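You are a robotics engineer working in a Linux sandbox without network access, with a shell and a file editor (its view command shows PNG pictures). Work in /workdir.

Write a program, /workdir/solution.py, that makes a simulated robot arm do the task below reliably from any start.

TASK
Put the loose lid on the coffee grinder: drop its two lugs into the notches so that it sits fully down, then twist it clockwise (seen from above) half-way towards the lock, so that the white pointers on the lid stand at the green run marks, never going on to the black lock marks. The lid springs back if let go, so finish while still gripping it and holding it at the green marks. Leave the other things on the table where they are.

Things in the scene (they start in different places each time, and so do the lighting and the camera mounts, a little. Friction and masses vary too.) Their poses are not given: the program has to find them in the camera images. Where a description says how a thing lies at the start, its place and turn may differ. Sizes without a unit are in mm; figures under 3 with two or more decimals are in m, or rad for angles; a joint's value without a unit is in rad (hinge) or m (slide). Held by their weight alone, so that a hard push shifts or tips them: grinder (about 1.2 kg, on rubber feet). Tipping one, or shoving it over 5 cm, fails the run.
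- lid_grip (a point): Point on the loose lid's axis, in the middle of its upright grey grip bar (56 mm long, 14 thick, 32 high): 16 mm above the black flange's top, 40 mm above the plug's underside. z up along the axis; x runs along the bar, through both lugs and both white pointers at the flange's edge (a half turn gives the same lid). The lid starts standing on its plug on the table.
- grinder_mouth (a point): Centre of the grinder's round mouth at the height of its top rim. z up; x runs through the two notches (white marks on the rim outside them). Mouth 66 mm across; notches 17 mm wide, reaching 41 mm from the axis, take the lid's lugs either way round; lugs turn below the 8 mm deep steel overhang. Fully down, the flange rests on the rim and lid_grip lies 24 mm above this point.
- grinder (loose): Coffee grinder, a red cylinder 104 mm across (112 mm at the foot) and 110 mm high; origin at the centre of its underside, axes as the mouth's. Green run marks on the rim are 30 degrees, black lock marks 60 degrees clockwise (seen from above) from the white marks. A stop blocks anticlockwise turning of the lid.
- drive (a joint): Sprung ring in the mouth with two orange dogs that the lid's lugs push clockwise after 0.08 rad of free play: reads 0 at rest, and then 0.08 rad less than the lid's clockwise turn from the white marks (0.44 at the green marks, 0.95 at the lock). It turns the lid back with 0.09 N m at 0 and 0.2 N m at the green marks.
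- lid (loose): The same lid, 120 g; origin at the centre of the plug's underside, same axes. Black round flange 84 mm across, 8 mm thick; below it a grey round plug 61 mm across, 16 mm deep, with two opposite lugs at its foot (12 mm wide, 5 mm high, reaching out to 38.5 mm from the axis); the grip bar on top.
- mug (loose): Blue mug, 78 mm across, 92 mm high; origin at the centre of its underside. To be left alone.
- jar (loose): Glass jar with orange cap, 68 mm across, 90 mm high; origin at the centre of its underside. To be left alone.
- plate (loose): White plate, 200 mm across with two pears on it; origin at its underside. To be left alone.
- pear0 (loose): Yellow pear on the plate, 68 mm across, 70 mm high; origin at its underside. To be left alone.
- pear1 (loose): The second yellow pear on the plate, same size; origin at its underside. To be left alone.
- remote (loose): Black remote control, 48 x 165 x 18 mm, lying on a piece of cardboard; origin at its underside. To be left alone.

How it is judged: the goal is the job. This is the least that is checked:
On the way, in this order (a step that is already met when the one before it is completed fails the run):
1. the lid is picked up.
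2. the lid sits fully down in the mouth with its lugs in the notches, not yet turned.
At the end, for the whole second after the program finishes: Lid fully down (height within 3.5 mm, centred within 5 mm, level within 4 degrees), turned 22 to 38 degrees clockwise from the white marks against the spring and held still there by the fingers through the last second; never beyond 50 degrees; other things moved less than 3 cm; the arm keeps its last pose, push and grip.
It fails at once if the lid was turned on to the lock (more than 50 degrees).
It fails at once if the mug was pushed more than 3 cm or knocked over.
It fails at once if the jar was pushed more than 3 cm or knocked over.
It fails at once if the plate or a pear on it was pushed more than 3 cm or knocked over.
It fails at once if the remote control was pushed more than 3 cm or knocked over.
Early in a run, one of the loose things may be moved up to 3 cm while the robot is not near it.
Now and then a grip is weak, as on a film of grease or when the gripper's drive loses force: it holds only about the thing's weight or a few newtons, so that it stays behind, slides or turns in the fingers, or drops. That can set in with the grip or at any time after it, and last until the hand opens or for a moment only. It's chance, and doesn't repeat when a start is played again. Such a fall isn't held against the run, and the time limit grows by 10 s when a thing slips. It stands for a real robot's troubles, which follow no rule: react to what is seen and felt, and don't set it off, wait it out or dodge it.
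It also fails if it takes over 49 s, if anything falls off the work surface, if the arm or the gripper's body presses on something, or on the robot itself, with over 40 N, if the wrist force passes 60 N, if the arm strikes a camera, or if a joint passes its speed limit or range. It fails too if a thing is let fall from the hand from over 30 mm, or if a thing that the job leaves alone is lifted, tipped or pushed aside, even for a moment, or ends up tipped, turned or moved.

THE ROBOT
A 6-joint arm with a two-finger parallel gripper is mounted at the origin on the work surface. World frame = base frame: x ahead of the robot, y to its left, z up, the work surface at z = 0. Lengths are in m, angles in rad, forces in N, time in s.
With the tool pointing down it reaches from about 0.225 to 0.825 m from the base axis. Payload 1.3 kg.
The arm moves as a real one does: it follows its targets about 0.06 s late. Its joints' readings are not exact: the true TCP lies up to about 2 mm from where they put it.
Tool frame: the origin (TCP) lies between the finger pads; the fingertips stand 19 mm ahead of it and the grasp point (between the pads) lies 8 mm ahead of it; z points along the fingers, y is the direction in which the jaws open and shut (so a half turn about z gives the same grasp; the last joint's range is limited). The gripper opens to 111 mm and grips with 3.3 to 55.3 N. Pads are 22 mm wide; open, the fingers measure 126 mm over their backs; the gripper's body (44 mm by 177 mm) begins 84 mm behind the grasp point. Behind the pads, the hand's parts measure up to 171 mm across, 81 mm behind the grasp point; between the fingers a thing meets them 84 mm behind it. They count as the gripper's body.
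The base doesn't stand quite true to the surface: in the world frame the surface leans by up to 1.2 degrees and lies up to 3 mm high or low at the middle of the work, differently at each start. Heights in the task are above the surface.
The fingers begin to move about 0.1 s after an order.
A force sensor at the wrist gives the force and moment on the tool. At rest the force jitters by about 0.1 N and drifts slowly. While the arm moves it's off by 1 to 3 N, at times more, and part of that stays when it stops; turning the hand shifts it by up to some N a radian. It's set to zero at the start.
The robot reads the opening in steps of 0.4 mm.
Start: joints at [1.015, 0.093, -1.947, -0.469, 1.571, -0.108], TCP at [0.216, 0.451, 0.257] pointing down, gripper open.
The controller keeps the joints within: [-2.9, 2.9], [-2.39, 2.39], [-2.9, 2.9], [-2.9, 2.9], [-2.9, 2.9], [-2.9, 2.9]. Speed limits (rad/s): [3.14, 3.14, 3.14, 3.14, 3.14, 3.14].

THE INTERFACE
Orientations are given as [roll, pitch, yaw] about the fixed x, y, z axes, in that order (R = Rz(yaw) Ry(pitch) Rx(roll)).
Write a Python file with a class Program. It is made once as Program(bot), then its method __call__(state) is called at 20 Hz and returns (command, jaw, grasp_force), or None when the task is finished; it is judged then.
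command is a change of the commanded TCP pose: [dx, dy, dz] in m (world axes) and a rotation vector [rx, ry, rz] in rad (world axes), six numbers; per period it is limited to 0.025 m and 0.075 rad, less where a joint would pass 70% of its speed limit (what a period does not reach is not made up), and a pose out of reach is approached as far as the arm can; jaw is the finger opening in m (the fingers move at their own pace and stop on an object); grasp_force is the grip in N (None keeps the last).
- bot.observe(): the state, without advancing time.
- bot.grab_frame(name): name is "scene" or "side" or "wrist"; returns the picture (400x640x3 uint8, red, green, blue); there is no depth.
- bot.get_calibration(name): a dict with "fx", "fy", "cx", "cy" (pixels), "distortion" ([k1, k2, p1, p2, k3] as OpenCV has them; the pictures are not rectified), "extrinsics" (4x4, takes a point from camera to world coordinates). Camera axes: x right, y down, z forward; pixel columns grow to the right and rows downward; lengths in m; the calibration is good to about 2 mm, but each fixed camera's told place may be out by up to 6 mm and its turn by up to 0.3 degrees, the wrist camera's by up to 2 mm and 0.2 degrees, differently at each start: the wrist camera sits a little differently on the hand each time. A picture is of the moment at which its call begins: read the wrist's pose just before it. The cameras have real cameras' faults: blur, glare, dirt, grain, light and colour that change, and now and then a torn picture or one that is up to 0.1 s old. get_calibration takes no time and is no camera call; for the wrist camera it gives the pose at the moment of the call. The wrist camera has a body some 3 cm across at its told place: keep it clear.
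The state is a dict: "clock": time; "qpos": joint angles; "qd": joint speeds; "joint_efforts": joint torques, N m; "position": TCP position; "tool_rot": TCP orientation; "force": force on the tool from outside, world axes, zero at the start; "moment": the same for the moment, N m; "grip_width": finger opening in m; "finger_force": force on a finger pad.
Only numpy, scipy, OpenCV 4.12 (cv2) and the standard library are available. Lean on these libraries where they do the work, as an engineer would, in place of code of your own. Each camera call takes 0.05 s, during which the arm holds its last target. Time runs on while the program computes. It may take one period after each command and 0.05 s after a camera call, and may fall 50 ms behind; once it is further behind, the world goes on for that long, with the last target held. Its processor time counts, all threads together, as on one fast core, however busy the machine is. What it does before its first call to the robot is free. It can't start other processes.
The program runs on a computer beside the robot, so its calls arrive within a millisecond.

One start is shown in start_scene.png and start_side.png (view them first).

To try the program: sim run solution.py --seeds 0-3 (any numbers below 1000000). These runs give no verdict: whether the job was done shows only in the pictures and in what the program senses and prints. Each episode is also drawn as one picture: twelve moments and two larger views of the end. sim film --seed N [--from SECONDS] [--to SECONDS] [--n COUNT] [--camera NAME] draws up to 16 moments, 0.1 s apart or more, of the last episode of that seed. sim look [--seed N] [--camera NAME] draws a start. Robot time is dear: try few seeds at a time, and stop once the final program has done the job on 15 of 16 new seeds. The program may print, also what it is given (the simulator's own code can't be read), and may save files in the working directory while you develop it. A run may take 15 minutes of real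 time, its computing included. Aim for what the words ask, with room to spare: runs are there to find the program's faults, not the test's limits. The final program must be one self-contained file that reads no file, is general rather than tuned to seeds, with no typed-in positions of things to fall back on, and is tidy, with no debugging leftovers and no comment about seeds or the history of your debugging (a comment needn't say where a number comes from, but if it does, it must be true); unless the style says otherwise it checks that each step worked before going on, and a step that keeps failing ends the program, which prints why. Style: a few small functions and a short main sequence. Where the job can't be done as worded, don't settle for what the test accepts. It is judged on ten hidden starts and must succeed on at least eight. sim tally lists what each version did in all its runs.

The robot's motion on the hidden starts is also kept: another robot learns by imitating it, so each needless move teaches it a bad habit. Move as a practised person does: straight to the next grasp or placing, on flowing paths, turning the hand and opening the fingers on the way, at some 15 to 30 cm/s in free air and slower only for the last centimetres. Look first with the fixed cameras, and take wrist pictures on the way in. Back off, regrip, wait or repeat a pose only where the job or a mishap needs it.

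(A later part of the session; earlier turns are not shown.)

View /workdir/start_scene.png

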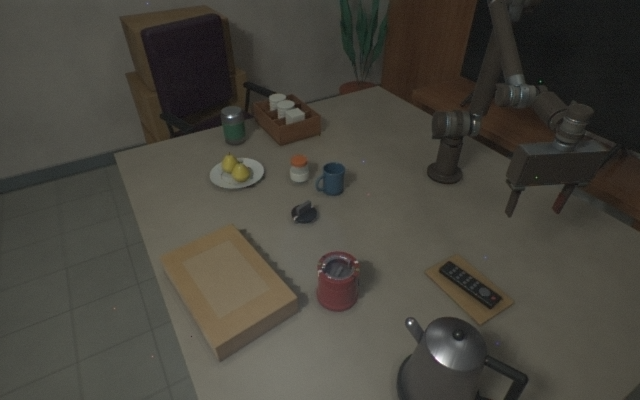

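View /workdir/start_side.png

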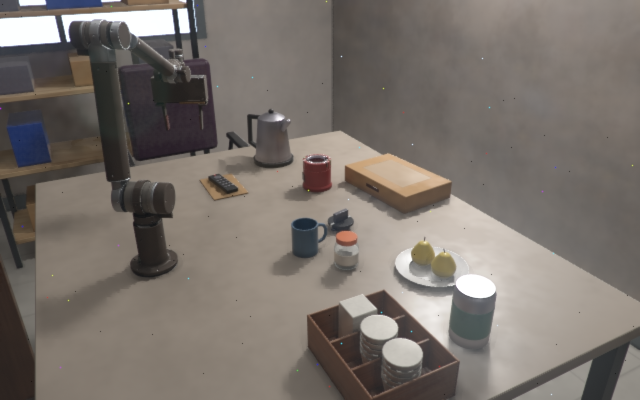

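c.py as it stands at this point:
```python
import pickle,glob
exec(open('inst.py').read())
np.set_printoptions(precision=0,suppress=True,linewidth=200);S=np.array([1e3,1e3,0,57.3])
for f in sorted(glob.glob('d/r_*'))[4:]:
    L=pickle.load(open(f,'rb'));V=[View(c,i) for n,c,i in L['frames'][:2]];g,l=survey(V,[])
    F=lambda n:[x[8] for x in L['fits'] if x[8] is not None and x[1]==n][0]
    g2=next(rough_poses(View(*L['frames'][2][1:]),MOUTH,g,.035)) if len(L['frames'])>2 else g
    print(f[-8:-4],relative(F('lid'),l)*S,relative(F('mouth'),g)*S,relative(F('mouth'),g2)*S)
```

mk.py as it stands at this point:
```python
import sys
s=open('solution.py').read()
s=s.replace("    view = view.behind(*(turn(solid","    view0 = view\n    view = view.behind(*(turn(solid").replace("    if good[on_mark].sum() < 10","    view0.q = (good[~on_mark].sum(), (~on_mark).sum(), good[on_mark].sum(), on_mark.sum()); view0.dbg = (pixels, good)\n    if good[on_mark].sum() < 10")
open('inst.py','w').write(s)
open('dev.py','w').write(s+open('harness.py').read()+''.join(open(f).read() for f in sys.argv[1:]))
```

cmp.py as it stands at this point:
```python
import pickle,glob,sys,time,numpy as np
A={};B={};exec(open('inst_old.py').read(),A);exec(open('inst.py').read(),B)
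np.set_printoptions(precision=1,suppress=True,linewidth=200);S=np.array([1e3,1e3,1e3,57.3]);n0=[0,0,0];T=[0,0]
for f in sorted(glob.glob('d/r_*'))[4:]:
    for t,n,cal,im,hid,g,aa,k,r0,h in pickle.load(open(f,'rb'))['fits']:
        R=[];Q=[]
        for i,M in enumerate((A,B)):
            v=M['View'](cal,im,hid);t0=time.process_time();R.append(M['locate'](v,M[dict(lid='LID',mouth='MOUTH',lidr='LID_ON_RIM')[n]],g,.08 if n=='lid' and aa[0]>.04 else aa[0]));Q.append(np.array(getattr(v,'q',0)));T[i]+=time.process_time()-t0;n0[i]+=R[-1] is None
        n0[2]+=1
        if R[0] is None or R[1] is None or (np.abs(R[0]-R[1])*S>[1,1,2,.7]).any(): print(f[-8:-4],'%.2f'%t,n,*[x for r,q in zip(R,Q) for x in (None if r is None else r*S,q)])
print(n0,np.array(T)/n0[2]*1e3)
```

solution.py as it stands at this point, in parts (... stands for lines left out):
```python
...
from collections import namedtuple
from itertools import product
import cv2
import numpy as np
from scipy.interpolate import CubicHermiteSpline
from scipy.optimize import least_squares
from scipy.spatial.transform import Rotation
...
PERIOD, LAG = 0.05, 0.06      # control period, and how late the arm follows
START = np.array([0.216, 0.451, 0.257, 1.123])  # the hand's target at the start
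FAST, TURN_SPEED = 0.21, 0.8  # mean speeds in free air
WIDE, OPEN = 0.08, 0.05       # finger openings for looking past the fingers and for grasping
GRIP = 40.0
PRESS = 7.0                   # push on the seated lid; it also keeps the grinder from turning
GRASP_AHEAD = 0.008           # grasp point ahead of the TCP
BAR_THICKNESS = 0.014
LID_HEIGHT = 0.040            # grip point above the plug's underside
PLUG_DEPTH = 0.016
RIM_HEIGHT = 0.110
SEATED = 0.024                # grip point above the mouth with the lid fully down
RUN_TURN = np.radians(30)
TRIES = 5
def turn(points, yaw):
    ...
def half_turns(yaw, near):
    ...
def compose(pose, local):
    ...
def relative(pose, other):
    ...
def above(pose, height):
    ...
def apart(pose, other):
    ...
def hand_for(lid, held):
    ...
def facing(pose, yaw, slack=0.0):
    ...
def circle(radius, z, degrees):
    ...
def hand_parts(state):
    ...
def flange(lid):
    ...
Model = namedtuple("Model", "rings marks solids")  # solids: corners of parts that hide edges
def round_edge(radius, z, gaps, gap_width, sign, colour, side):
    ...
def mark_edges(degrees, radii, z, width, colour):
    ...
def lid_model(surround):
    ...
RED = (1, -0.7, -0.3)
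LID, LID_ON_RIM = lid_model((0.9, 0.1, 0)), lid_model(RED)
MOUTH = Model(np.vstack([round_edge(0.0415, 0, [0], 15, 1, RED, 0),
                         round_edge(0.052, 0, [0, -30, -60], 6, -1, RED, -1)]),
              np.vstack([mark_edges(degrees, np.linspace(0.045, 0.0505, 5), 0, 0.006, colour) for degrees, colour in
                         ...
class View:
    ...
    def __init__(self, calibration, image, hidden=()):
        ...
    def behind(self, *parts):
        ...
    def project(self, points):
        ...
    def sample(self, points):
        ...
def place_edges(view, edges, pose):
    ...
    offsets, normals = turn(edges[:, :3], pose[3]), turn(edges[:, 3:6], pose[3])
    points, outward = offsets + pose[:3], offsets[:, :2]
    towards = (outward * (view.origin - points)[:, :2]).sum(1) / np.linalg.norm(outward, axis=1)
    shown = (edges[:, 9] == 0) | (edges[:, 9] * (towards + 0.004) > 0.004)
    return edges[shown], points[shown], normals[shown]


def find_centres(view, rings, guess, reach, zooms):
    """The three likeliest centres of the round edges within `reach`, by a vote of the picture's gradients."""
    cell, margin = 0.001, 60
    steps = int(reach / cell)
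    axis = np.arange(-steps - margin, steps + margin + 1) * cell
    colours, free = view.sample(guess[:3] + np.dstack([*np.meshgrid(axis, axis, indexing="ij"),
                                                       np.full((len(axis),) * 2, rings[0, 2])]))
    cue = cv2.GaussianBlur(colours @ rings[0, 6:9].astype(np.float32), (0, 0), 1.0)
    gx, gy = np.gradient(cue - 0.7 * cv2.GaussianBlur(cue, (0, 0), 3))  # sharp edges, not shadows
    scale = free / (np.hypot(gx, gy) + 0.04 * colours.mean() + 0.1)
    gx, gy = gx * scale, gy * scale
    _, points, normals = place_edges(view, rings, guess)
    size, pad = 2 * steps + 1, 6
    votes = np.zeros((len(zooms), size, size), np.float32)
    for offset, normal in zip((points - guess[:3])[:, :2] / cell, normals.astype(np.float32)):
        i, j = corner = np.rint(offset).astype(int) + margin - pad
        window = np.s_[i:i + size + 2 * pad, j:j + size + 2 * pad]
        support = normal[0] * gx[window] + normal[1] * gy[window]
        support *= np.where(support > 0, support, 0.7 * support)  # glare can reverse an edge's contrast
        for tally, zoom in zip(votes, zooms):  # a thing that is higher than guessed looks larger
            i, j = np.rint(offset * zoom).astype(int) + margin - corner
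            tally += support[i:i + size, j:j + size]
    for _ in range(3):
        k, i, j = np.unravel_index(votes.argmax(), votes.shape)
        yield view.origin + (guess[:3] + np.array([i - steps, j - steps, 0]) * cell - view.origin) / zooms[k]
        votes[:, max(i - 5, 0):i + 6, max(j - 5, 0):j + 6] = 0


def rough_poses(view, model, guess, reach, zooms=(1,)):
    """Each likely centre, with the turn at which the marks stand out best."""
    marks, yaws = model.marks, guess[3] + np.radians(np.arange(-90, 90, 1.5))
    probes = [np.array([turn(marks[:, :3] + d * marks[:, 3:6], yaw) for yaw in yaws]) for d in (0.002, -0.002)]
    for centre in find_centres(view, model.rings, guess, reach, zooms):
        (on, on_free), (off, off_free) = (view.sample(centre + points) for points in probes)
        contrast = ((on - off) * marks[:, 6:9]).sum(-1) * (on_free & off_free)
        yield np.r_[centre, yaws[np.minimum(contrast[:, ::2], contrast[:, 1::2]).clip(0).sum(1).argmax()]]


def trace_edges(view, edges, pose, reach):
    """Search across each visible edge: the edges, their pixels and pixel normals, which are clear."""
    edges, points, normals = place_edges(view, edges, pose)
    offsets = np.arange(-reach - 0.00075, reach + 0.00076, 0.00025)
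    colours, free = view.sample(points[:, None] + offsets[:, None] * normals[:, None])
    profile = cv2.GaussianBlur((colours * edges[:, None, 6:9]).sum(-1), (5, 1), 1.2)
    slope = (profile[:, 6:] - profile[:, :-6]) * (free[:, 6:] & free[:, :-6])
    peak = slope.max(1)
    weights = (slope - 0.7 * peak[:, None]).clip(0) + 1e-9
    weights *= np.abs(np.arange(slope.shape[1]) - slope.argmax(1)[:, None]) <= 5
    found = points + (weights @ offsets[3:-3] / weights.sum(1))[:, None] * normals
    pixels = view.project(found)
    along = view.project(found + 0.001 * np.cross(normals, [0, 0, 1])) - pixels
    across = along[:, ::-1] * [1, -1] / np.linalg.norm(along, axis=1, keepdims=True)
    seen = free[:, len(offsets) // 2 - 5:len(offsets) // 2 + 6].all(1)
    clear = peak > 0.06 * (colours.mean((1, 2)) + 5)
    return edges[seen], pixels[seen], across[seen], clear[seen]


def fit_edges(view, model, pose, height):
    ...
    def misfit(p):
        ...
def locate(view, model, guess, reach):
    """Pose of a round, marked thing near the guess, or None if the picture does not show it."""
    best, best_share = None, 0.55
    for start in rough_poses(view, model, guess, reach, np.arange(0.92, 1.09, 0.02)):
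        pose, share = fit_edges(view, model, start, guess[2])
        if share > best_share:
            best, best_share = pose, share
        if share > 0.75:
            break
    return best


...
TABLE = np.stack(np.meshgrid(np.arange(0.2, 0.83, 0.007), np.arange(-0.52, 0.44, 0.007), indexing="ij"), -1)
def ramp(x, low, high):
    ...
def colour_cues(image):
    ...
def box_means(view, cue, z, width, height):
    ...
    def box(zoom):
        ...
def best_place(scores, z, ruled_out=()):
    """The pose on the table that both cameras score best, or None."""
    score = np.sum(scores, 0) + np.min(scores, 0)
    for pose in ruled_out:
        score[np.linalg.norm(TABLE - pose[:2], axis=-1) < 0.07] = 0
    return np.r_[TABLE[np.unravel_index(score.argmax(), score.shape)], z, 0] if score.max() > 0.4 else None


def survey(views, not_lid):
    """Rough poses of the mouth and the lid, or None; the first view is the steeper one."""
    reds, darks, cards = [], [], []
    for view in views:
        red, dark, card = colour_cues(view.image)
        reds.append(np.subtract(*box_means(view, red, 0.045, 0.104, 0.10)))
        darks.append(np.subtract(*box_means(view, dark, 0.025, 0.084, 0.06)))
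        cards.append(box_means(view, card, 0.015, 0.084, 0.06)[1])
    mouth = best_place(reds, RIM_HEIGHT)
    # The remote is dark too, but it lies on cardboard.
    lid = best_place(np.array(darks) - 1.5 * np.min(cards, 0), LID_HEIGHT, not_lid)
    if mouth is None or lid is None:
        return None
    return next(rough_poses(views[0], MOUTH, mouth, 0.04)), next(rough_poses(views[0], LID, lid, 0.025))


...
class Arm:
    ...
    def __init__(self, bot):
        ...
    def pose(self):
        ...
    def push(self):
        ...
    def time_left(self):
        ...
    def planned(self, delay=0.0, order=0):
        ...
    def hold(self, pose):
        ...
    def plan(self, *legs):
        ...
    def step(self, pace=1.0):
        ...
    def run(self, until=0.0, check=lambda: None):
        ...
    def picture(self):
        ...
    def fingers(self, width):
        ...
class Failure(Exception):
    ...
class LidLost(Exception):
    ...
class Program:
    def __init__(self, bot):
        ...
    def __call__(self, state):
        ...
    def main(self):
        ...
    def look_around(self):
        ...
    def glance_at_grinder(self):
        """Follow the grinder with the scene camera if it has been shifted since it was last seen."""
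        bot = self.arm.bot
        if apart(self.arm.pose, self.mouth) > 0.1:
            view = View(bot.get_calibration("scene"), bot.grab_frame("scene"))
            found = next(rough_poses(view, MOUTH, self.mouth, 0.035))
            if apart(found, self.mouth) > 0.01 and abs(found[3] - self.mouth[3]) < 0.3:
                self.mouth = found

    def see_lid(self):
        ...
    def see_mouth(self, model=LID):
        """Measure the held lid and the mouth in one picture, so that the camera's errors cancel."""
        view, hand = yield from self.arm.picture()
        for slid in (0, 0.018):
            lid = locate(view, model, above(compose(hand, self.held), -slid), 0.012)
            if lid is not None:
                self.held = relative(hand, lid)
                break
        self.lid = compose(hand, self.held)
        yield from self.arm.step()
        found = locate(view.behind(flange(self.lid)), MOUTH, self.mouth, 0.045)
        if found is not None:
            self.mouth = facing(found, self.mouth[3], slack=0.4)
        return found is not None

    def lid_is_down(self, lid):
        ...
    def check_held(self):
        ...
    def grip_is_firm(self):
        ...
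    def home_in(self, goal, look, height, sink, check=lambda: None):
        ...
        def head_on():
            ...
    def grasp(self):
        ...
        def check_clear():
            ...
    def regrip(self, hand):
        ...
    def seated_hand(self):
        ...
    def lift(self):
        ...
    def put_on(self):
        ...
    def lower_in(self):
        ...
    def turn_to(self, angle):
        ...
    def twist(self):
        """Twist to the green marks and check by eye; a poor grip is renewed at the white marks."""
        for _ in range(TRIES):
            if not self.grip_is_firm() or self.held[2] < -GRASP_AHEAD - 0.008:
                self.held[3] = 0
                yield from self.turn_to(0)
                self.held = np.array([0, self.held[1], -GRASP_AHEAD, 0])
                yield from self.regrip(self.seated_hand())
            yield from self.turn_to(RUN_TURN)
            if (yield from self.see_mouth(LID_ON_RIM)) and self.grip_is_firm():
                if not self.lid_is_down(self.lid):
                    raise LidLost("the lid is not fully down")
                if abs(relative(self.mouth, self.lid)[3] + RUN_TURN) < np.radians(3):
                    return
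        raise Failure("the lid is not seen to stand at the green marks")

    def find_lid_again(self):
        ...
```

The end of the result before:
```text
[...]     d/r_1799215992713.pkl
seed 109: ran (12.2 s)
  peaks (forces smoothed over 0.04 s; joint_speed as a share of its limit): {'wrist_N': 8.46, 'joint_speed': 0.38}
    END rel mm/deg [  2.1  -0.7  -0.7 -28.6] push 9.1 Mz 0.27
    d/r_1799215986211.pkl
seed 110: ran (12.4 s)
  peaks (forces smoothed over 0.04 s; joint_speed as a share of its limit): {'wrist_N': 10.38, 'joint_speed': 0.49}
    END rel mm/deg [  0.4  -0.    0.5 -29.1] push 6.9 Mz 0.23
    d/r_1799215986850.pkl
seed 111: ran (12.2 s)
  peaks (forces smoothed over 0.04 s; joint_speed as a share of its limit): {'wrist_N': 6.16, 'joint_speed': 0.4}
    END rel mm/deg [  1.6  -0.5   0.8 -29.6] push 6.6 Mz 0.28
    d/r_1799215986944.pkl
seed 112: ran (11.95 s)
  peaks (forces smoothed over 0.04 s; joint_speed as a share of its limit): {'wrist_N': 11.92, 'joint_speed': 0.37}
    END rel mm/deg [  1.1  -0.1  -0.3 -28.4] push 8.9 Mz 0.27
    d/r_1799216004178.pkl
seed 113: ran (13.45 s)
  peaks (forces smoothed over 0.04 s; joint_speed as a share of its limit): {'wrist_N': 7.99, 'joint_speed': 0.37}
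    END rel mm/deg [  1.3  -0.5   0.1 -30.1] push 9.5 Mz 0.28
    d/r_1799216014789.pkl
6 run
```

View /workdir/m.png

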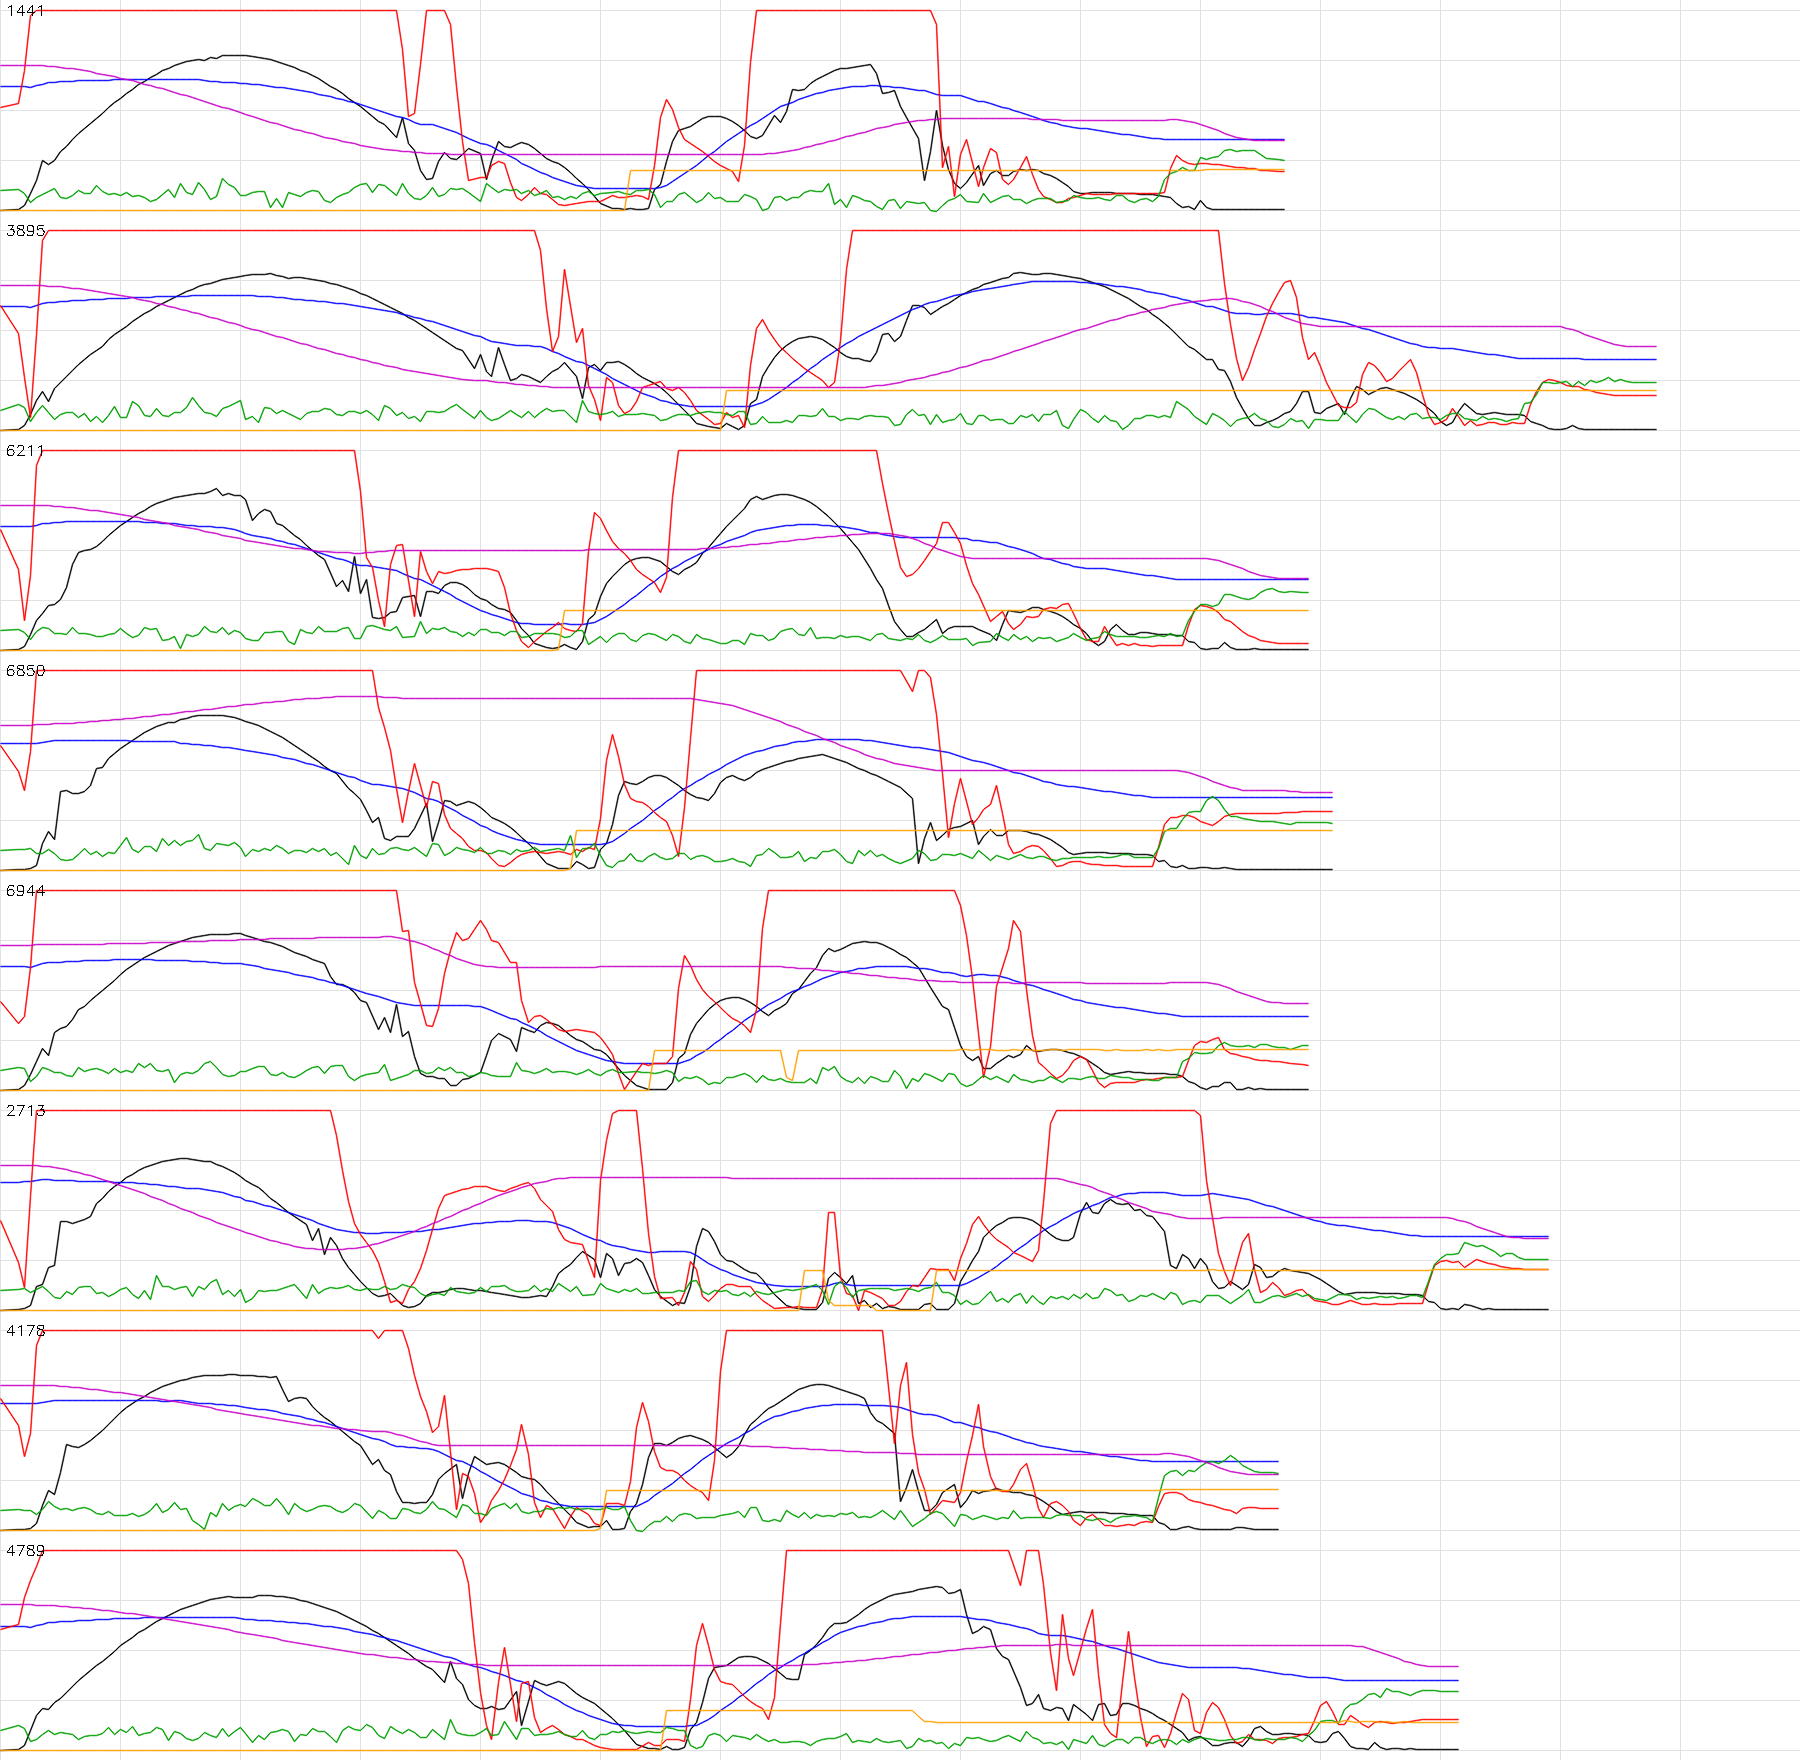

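```bash
cd /workdir; cat > c.py <<'E'
import pickle,glob
exec(open('inst.py').read())
np.set_printoptions(precision=0,suppress=True,linewidth=200);S=np.array([1e3,1e3,0,57.3])
def rect(v,c,z,y,h=.075,n=230):
    a=np.linspace(h,-h,n); X,Y=np.meshgrid(a+c[0],a+c[1],indexing='ij')
    r=v.sample(np.dstack([X,Y,X*0+z]))[0][...,::-1]
    x=np.clip(r*130/r.mean(),0,255).astype(np.uint8)
    for yy,col in y:
      for s in(1,-1): cv2.line(x,(int(115-s*95*np.sin(yy)),int(115-s*95*np.cos(yy))),(int(115-s*115*np.sin(yy)),int(115-s*115*np.cos(yy))),col,2)
    return x
o=[];D=[];seen=[]
for f in sorted(glob.glob('d/r_*'))[4:]:
    L=pickle.load(open(f,'rb'));V=[View(c,i) for n,c,i in L['frames'][:2]];g,l=survey(V,[])
    F=lambda n:[x[8] for x in L['fits'] if x[8] is not None and x[1]==n][0]
    key=tuple(V[0].origin.round(3))
    if key in seen: continue
    seen.append(key);D.append((L['frames'][:2],F('mouth'),F('lid')))
    for n,p,z in(('mouth',g,.11),('lid',l,.025)):
        e=relative(F(n),p)*S
        if abs(e[3])>15: print(f[-8:-4],n,e);o.append(np.hstack([rect(v,p,z,[(F(n)[3],(0,255,0)),(p[3],(0,0,255))]) for v in V]))
pickle.dump(D,open('D.pkl','wb'));print(len(D))
while len(o)%3:o.append(o[0]*0)
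cv2.imwrite('m.png',np.vstack([np.hstack(o[i:i+3]) for i in range(0,len(o),3)]))
E
python3 c.py
```

View /workdir/m.png

```text
1868 lid [-2. 13.  0. 21.]
9895 mouth [ 1.  6.  0. 40.]
3899 lid [ 3.  8.  0. 19.]
6211 mouth [-27.   7.   0.  34.]
6944 lid [-4.  2. -0. 43.]
2713 lid [ 9. -2. -0. 75.]
4178 lid [ 3. 11.  0. 19.]
31
```

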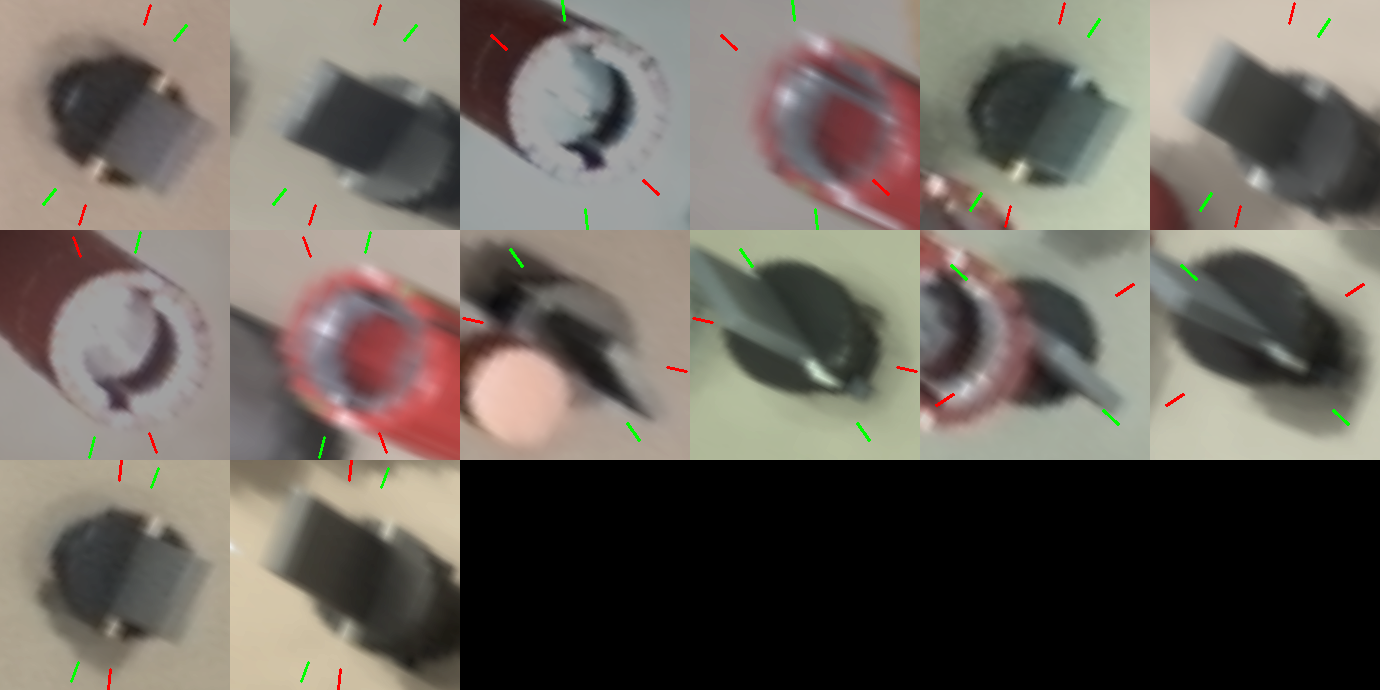

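```bash
cd /workdir; cat > c3.py <<'E'
import pickle,time
exec(open('inst.py').read())
np.set_printoptions(precision=0,suppress=True,linewidth=250)
D=pickle.load(open('D.pkl','rb'));Y=np.radians(np.arange(-90,90,4))
def sc(v,marks,c,R,d,mode):
    off=np.array([(a,b,0) for a in np.arange(-R,R+1e-9,.003) for b in np.arange(-R,R+1e-9,.003)])
    s=[v.sample((np.array([turn(marks[:,:3]+k*marks[:,3:6],y) for y in Y])[None]+c[:3]+off[:,None,None]).reshape(-1,len(marks),3))[0] for k in(.0028,-d)]
    con=((s[0]-s[1])*marks[:,6:9]).sum(-1);m=np.minimum(con[:,::2],con[:,1::2]).clip(0)/(np.mean(s[0])+5)
    if mode: m=np.sqrt(m)
    return m.mean(1).reshape(len(off),len(Y)).max(0)
for M,k in((MOUTH,1),(LID,2)):
  for R,R2 in((.003,.009),(.006,.006),(.009,.012)):
    for d in(.003,.005):
      for mode in(0,1):
        E=[]
        for row in D:
            V=[View(c,i) for n,c,i in row[0]]
            if not hasattr(M,'x'): pass
            key=(id(row),k);C=globals().setdefault('CC',{})
            if key not in C:
                p=survey(V,[])[k-1];C[key]=p,next(rough_poses(V[1],M,p,.015))
            p,p2=C[key];a=sc(V[0],M.marks,p,R,d,mode);b=sc(V[1],M.marks,p2,R2,d,mode)
            E.append(np.degrees(half_turns(Y[(a+b).argmax()]-row[k][3],0)))
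        E=np.abs(E);print(k,R,R2,d,mode,'%.1f'%E.mean(),np.sort(E)[-6:])
E
python3 c3.py
```

```text
1 0.003 0.009 0.003 0 1.3 [2. 2. 3. 3. 3. 4.]
1 0.003 0.009 0.003 1 1.3 [2. 2. 3. 3. 3. 4.]
1 0.003 0.009 0.005 0 1.3 [2. 2. 3. 3. 3. 4.]
1 0.003 0.009 0.005 1 1.3 [2. 2. 3. 3. 3. 4.]
1 0.006 0.006 0.003 0 1.2 [2. 2. 3. 3. 3. 3.]
1 0.006 0.006 0.003 1 1.3 [2. 3. 3. 3. 3. 4.]
1 0.006 0.006 0.005 0 1.3 [2. 2. 3. 3. 3. 4.]
1 0.006 0.006 0.005 1 1.3 [2. 2. 3. 3. 3. 4.]
1 0.009 0.012 0.003 0 1.2 [2. 2. 2. 3. 3. 3.]
1 0.009 0.012 0.003 1 1.2 [2. 2. 2. 3. 3. 3.]
1 0.009 0.012 0.005 0 1.2 [2. 2. 2. 3. 3. 3.]
1 0.009 0.012 0.005 1 1.2 [2. 2. 2. 3. 3. 3.]
2 0.003 0.009 0.003 0 3.7 [ 7.  9. 11. 12. 15. 16.]
2 0.003 0.009 0.003 1 4.8 [ 9. 15. 16. 16. 19. 21.]
2 0.003 0.009 0.005 0 4.1 [ 9.  9. 11. 12. 15. 16.]
2 0.003 0.009 0.005 1 3.7 [ 6.  8.  9. 12. 16. 21.]
2 0.006 0.006 0.003 0 3.0 [ 4.  7. 12. 12. 13. 14.]
2 0.006 0.006 0.003 1 4.0 [ 8.  9. 12. 12. 14. 21.]
2 0.006 0.006 0.005 0 3.8 [ 8.  8.  9. 11. 14. 17.]
2 0.006 0.006 0.005 1 5.1 [ 8.  9. 12. 14. 21. 47.]
2 0.009 0.012 0.003 0 2.8 [ 4.  4.  9. 11. 14. 16.]
2 0.009 0.012 0.003 1 4.2 [ 9. 14. 15. 15. 16. 16.]
2 0.009 0.012 0.005 0 3.0 [ 4.  8.  9. 11. 14. 16.]
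2 0.009 0.012 0.005 1 3.5 [ 8.  9. 12. 14. 15. 15.]
```

```bash
cd /workdir; python3 - <<'E'
s=open('solution.py').read()
def rep(a,b):
    global s
    assert s.count(a)==1,a
    s=s.replace(a,b)
rep("def find_centres(view, rings, guess, reach, zooms):","def find_centres(view, rings, guess, reach, zooms=(1,)):")
a=s.index("def rough_poses");b=s.index("def trace_edges")
s=s[:a]+'''def mark_contrast(view, marks, centres, yaws, probe):
    """For each yaw, how well the marks stand out from their sides about the best of the centres."""
    (on, on_free), (off, off_free) = (
        view.sample(np.vstack(centres[:, None, None] + [turn(marks[:, :3] + d * marks[:, 3:6], yaw) for yaw in yaws]))
        for d in (probe, -probe))
    contrast = ((on - off) * marks[:, 6:9]).sum(-1) * (on_free & off_free) / (on.mean() + 5)
    return np.minimum(contrast[:, ::2], contrast[:, 1::2]).clip(0).sum(1).reshape(len(centres), -1).max(0)


'''+s[b:]
rep('''    for start in rough_poses(view, model, guess, reach, np.arange(0.92, 1.09, 0.02)):
        pose, share = fit_edges(view, model, start, guess[2])
''','''    yaws = np.radians(np.arange(-90, 90, 1.5))
    for centre in find_centres(view, model.rings, guess, reach, np.arange(0.92, 1.09, 0.02)):
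        yaw = yaws[mark_contrast(view, model.marks, centre[None], yaws, 0.002).argmax()]
        pose, share = fit_edges(view, model, np.r_[centre, yaw], guess[2])
''')
rep('''def survey(views, not_lid):
    """Rough poses of the mouth and the lid, or None; the first view is the steeper one."""''','''def rough_pose(views, model, place, reach):
    """The centre from the first, steeper view, and the yaw from the marks in both."""
    centre = next(find_centres(views[0], model.rings, place, reach))
    centres = centre, next(find_centres(views[1], model.rings, np.r_[centre, 0], 0.015))
    shifts = np.array(list(product(*[np.linspace(-0.006, 0.006, 5)] * 2, [0])))
    yaws = np.radians(np.arange(-90, 90, 4))
    contrast = sum(mark_contrast(view, model.marks, c + shifts, yaws, 0.003) for view, c in zip(views, centres))
    return np.r_[centre, yaws[contrast.argmax()]]


def survey(views, not_lid):
    """Rough poses of the mouth and the lid, or None."""''')
rep("return next(rough_poses(views[0], MOUTH, mouth, 0.04)), next(rough_poses(views[0], LID, lid, 0.025))","return rough_pose(views, MOUTH, mouth, 0.04), rough_pose(views, LID, lid, 0.025)")
rep('''            found = next(rough_poses(view, MOUTH, self.mouth, 0.035))
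            if apart(found, self.mouth) > 0.01 and abs(found[3] - self.mouth[3]) < 0.3:
                self.mouth = found
''','''            centre = next(find_centres(view, MOUTH.rings, self.mouth, 0.035))
            if 0.01 < apart(centre, self.mouth) < 0.04:
                self.mouth = np.r_[centre, self.mouth[3]]
''')
rep("MOUTH, self.mouth, 0.045)","MOUTH, self.mouth, 0.055)")
rep('''                if abs(relative(self.mouth, self.lid)[3] + RUN_TURN) < np.radians(3):
                    return
''','''                turned = -relative(self.mouth, self.lid)[3]
                if abs(turned - RUN_TURN) < np.radians(3):
                    print(f"Holding the lid at {np.degrees(turned):.1f} degrees from the white marks")
                    return
''')
open('solution.py','w').write(s)
E
python3 mk.py q.py; python3 cmp.py | tail -4; python3 - <<'E'
import pickle,time
exec(open('inst.py').read());np.set_printoptions(precision=0,suppress=True,linewidth=250)
E=[];t=time.process_time();D=pickle.load(open('D.pkl','rb'))
for fr,m,l in D:
    g,q=survey([View(c,i) for n,c,i in fr],[]);E.append([apart(g,m)*1e3,relative(g,m)[3]*57,apart(q,l)*1e3,relative(q,l)[3]*57])
print(np.array(E).T,(time.process_time()-t)/len(D))
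E
sed -n '/^# -* the arm/,$p' solution.py; awk 'length>120' solution.py; python3 -m pyflakes solution.py
```

```text
2713 2.55 lid [ 477.4  -16.6   40.8 -133.6] [55 61 31 31] [477.4 -16.6  40.8  46.5] [55 61 32 32]
4178 7.50 mouth None 0 None 0
4178 8.00 mouth None [ 7  7 22 22] [537.  245.7 107.7 -34.2] [ 7  7 22 22]
[21, 8, 329] [36.9 38.7]
[[  9.  12.   3.  20.   7.   5.   4.  32.  20.  11.   5.  16.   5.  22.   8.  17.   3.  24.   2.  22.   6.  20.   9.  19.   8.  28.  31.  28.  11.  21.  30.]
 [  0.   0.  -1.  -3.   1.  -1.   1.  -1.  -3.   1.   1.  -7.  -1.   1.  -0.  -1.  -2.  -2.  -1.  -2.   0.  -0.  -2.  -1.  -2.  -3.   1.   0.  -1.  -0.   1.]
 [ 13.   7.  16.  24.   1.  22.  12.  17.   8.  15.  24.  11.  16.   7.  13.   5.  13.   8.  24.   5.  46.   7.  17.   9.   8.   9.   9.   5.   9.  11.   4.]
 [ -2.  -1.   3.  -2.  -3.   1.  -1.  -7. -13.   5.   0.  -0.  -1.   1.   3.  -2.   7.   0.   1.  -0.  -0.  -2.  -1.  -8.   3.   1.   0.  -0.   0. -12.   0.]] 0.13878375651612904
# ---------------------------------------------------------------- the arm

class Arm:
    """Follows a smooth path that can be planned anew under way. Moves are generators of commands."""

    def __init__(self, bot):
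        self.bot, self.state = bot, bot.observe()
        self.jaw = WIDE
        self.target = START.copy()  # what the controller has been told
        self.trim = np.zeros(4)     # makes up for friction in the joints
        self.unloaded = 0.0         # the force sensor's vertical reading in free air
        self.pressing = False       # whether the height follows the force
        self.hold(START)

    @property
    def pose(self):
        return np.r_[self.state["position"], half_turns(self.state["tool_rot"][2], self.target[3])]

    @property
    def push(self):
        return self.state["force"][2] - self.unloaded

    @property
    def time_left(self):
        return self.path.x[-1] - self.time

    def planned(self, delay=0.0, order=0):
        return self.path(np.clip(self.time + delay, *self.path.x[[0, -1]]), order)

    def hold(self, pose):
        self.path, self.time = CubicHermiteSpline([-1, 0], [pose, pose], np.zeros((2, 4))), 0.0

    def plan(self, *legs):
        """Flow from the present motion through legs of (pose, mean speed, climb rate at its end)."""
        times, poses, rates = [0.0], [self.planned()], [self.planned(order=1)]
        for pose, speed, climb in legs:
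            step = pose - poses[-1]
            times.append(times[-1] + max(np.linalg.norm(step[:3]) / speed, np.sqrt(np.linalg.norm(step[:2]) / 0.11),
                                         abs(step[3]) / TURN_SPEED, np.sqrt(abs(step[3]) / 1.2), 0.15))
            poses.append(pose)
            rates.append([0, 0, climb, 0])
        self.path, self.time = CubicHermiteSpline(times, poses, rates), 0.0

    def step(self, pace=1.0):
        """One period along the path, at this share of the planned speed."""
        slow = np.linalg.norm(self.planned(order=1)[:2]) < 0.04
        error = ((self.planned(-LAG) - self.pose) * [slow, slow, 0, 0]).clip(-0.003, 0.003)
        self.trim = 0.95 * self.trim + 0.06 * error
        if self.pressing:
            self.path.c[-1, :, 2] += np.clip(6e-5 * (self.push - PRESS), -0.0005, 0.0005)
        self.time += pace * PERIOD
        move = self.planned() + self.trim + 0.25 * error - self.target
        move[:3] *= min(1, 0.024 / (np.linalg.norm(move[:3]) + 1e-9))
        move[3] = np.clip(move[3], -0.074, 0.074)
        self.target += move
        self.state = yield np.r_[move[:3], 0, 0, move[3]], self.jaw, GRIP

    def run(self, until=0.0, check=lambda: None):
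        """Follow the path until `until` seconds of it are left, checking at every period."""
        while self.time_left > until:
            yield from self.step()
            check()

    def picture(self):
        """A wrist picture on the move and the hand's pose then."""
        yield from self.step(1.3)  # longer steps before and after partly make up for the call's pause
        self.state = self.bot.observe()
        hand = self.pose
        view = View(self.bot.get_calibration("wrist"), self.bot.grab_frame("wrist"), hand_parts(self.state))
        yield from self.step(1.3)
        return view, hand

    def fingers(self, width):
        """Open the fingers, or close them until they stand still."""
        self.jaw, widths = width, []
        while len(widths) < 4 or abs(widths[-1] - widths[-2]) > 0.001 and len(widths) < 20:
            yield from self.step()
            widths.append(self.state["grip_width"])
            if width == 0 and self.state["finger_force"] > 0.9 * GRIP:
                break


# ---------------------------------------------------------------- the job

class Failure(Exception):
    """The job cannot go on."""


class LidLost(Exception):
    """The lid is not where it should be; it has to be found and grasped again."""


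class Program:
    def __init__(self, bot):
        self.arm = Arm(bot)
        self.lid = self.mouth = None
        self.held = None   # the lid's pose in the hand
        self.not_lid = []  # places where the wrist camera found no lid
        self.job, self.started = self.main(), False

    def __call__(self, state):
        try:
            command = self.job.send(state if self.started else None)
        except StopIteration:
            return None
        self.started = True
        return command

    def main(self):
        try:
            self.look_around()
            for _ in range(TRIES):
                try:
                    yield from self.grasp()
                    if not self.lid_is_down(self.lid):
                        yield from self.put_on()
                    yield from self.twist()
                    return
                except LidLost as mishap:
                    print("Trying again:", mishap)
                    yield from self.find_lid_again()
            raise Failure("the lid was lost too often")
        except Failure as failure:
            print("Stopped:", failure)

    # ---- looking and checking

    def look_around(self):
        bot = self.arm.bot
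        for _ in range(TRIES):
            found = survey([View(bot.get_calibration(name), bot.grab_frame(name)) for name in ("scene", "side")],
                           self.not_lid)
            if found:
                self.mouth = found[0] if self.mouth is None else self.mouth
                self.lid = facing(found[1], self.arm.pose[3])
                return
        raise Failure("the fixed cameras do not show the grinder and the lid")

    def glance_at_grinder(self):
        """Follow the grinder with the scene camera if it has been shifted since it was last seen."""
        bot = self.arm.bot
        if apart(self.arm.pose, self.mouth) > 0.1:
            view = View(bot.get_calibration("scene"), bot.grab_frame("scene"))
            centre = next(find_centres(view, MOUTH.rings, self.mouth, 0.035))
            if 0.01 < apart(centre, self.mouth) < 0.04:
                self.mouth = np.r_[centre, self.mouth[3]]

    def see_lid(self):
        view, _ = yield from self.arm.picture()
        found = locate(view, LID_ON_RIM if self.lid_is_down(self.lid) else LID, self.lid, 0.08)
        if found is not None:
            self.lid = facing(found, self.lid[3], slack=0.4)
        return found is not None

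    def see_mouth(self, model=LID):
        """Measure the held lid and the mouth in one picture, so that the camera's errors cancel."""
        view, hand = yield from self.arm.picture()
        for slid in (0, 0.018):
            lid = locate(view, model, above(compose(hand, self.held), -slid), 0.012)
            if lid is not None:
                self.held = relative(hand, lid)
                break
        self.lid = compose(hand, self.held)
        yield from self.arm.step()
        found = locate(view.behind(flange(self.lid)), MOUTH, self.mouth, 0.055)
        if found is not None:
            self.mouth = facing(found, self.mouth[3], slack=0.4)
        return found is not None

    def lid_is_down(self, lid):
        return apart(lid, self.mouth) < 0.008 and abs(lid[2] - self.mouth[2] - SEATED) < PLUG_DEPTH / 2

    def check_held(self):
        if self.arm.state["grip_width"] < 0.7 * BAR_THICKNESS:
            raise LidLost("the lid is not between the fingers")
        if self.arm.state["finger_force"] > 1:
            self.lid = compose(self.arm.pose, self.held)

    def grip_is_firm(self):
        state = self.arm.state
        return state["finger_force"] > GRIP / 2 and state["grip_width"] < BAR_THICKNESS + 0.002

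    # ---- moves

    def home_in(self, goal, look, height, sink, check=lambda: None):
        """Swing in to `height` above goal(), which look() corrects on the way; True once it is sure."""
        arm = self.arm

        def head_on():
            arm.plan((above(goal(), height), FAST, -sink), (above(goal(), 0.7 * height), sink / 2, 0))

        head_on()
        if apart(arm.pose, goal()) > 0.05:
            while apart(arm.planned(), goal()) > 0.035:
                yield from arm.step()
                check()
            yield from look()
            head_on()
        yield from arm.run(until=arm.path.x[2] - arm.path.x[1], check=check)
        for _ in range(TRIES):
            if (yield from look()):
                if apart(arm.pose, goal()) < 0.012 and abs(arm.pose[3] - goal()[3]) < 0.15:
                    return True
                level = max(arm.planned()[2] - goal()[2] - 0.015, 0.7 * height)
                arm.plan((above(goal(), level), FAST, 0))
                yield from arm.run(check=check)
            check()
        return False

    def grasp(self):
        arm = self.arm
        if not (yield from self.home_in(lambda: above(self.lid, GRASP_AHEAD), self.see_lid, 0.10, 0.12)):
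            self.not_lid.append(self.lid)
            raise LidLost("the wrist camera shows no lid here")
        arm.jaw, arm.unloaded = OPEN, arm.state["force"][2]

        def check_clear():
            if arm.push > 12:
                arm.hold(above(arm.pose, 0.003))
                raise LidLost("the fingers came down on something")

        goal = above(self.lid, GRASP_AHEAD)
        arm.plan((above(goal, 0.035), 0.12, -0.11), (goal, 0.065, 0))
        yield from arm.run(until=0.15, check=check_clear)
        arm.jaw = 0
        yield from arm.run()
        self.glance_at_grinder()
        yield from arm.fingers(0)
        self.held = relative(arm.pose, self.lid) * [1, 0, 1, 0]  # the jaws centre and square the bar
        self.check_held()
        if not self.grip_is_firm():
            yield from self.regrip(goal)
        self.mouth = facing(self.mouth, arm.pose[3], slack=0.4 if self.lid_is_down(self.lid) else 0)

    def regrip(self, hand):
        """Let go of the resting lid and take it anew with the hand at this pose."""
        print("Trying again: the grip is poor")
        arm = self.arm
        arm.pressing = False
        yield from arm.fingers(2 * BAR_THICKNESS)
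        arm.plan((hand, 0.05, 0))
        while arm.time_left > 0.1 or (arm.time_left > -1 and abs(arm.pose[2] - hand[2]) > 0.002):
            yield from arm.step()
        yield from arm.fingers(0)
        self.check_held()

    def seated_hand(self):
        return hand_for(above(self.mouth, SEATED), self.held)

    def lift(self):
        """Lift the lid higher than the rim; if the grip gives way, set it back, regrip and return False."""
        arm, start = self.arm, self.arm.planned()
        clear = np.r_[start[:2], self.seated_hand()[2] + PLUG_DEPTH + 0.01, start[3]]
        arm.plan((clear, 0.14, 0.15) if apart(start, self.mouth) > 0.08 else (above(clear, 0.06), 0.1, 0))
        while arm.time_left > PERIOD and self.grip_is_firm():
            yield from arm.step()
        if self.grip_is_firm():
            return True
        arm.plan((start, 0.08, 0))
        while arm.time_left > -LAG and arm.push < 12:
            yield from arm.step()
            self.check_held()
        arm.hold(arm.pose)
        yield from self.regrip(start)
        return False

    def put_on(self):
        for _ in range(TRIES):
            if not (yield from self.lift()):
                continue
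            if not (yield from self.home_in(self.seated_hand, self.see_mouth, 0.08, 0.08, self.check_held)):
                raise Failure("the wrist camera does not show the grinder's mouth")
            if (yield from self.lower_in()):
                return
            print("Trying again: the lid did not go fully down")
        raise Failure("the lid could not be put into the mouth")

    def lower_in(self):
        """Lower the lid until it is felt to rest; True if it is then fully down."""
        arm, goal = self.arm, self.seated_hand()
        arm.plan((above(goal, PLUG_DEPTH + 0.007), 0.065, -0.035), (above(goal, -0.012), 0.03, -0.02))
        arm.unloaded = arm.state["force"][2]
        readings, errors, patience = [], [], 20
        while arm.time_left > 0 and arm.push < 5:
            gap = arm.pose[2] - goal[2] - PLUG_DEPTH
            if gap > 0.003:
                readings.append(arm.state["force"][2])
                arm.unloaded = np.median(readings)
            errors.append(apart(arm.pose, goal))
            off_centre = 0.002 < gap < 0.008 and max(errors[-3:]) > 0.0014 and patience > 0
            patience -= off_centre
            yield from arm.step(0.15 if off_centre else 1)
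            self.check_held()
        resting = arm.time_left > 0
        arm.hold(np.r_[goal[:2], arm.pose[2] - 0.001, goal[3]])
        return resting and arm.pose[2] < goal[2] + PLUG_DEPTH / 2

    def turn_to(self, angle):
        """Press the seated lid down and turn it to `angle` clockwise from the white marks."""
        arm = self.arm
        arm.pressing = True
        for _ in range(40):
            if arm.push > PRESS / 2:
                break
            yield from arm.step()
        else:
            raise LidLost("the lid is not felt to rest on the rim")
        lid = compose(arm.planned(), self.held)
        arm.plan((hand_for(np.r_[lid[:3], self.mouth[3] - angle], self.held), FAST, 0))
        yield from arm.run(until=-LAG, check=self.check_held)

    def twist(self):
        """Twist to the green marks and check by eye; a poor grip is renewed at the white marks."""
        for _ in range(TRIES):
            if not self.grip_is_firm() or self.held[2] < -GRASP_AHEAD - 0.008:
                self.held[3] = 0
                yield from self.turn_to(0)
                self.held = np.array([0, self.held[1], -GRASP_AHEAD, 0])
                yield from self.regrip(self.seated_hand())
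            yield from self.turn_to(RUN_TURN)
            if (yield from self.see_mouth(LID_ON_RIM)) and self.grip_is_firm():
                if not self.lid_is_down(self.lid):
                    raise LidLost("the lid is not fully down")
                turned = -relative(self.mouth, self.lid)[3]
                if abs(turned - RUN_TURN) < np.radians(3):
                    print(f"Holding the lid at {np.degrees(turned):.1f} degrees from the white marks")
                    return
        raise Failure("the lid is not seen to stand at the green marks")

    def find_lid_again(self):
        """Let go, rise for a view, and look for the lid where it was last felt, then all over the table."""
        arm = self.arm
        guesses = [(np.r_[self.lid[:2], self.mouth[2] - RIM_HEIGHT + LID_HEIGHT, self.lid[3]], LID)]
        if apart(self.lid, self.mouth) < 0.1:
            guesses[:0] = [(above(self.mouth, SEATED + PLUG_DEPTH / 2), model) for model in (LID_ON_RIM, LID)]
        arm.pressing = False
        arm.plan((arm.planned() + 0.1 * arm.planned(order=1), FAST, 0))
        yield from arm.fingers(OPEN)
        arm.jaw = WIDE
        here = arm.planned()
        arm.plan((np.r_[here[:2], max(here[2], guesses[0][0][2] + 0.12), here[3]], 0.15, 0))
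        yield from arm.run()
        for guess, model in guesses * 2:
            view, hand = yield from arm.picture()
            found = locate(view, model, guess, 0.08)
            if found is not None:
                self.lid = facing(found, hand[3], slack=0.4)
                return
        self.look_around()
        if apart(here, self.lid) > 0.08 and arm.planned()[2] < RIM_HEIGHT + 0.08:
            arm.plan((np.r_[here[:2], RIM_HEIGHT + 0.08, here[3]], 0.12, 0.1))
            yield from arm.run(until=PERIOD)
```

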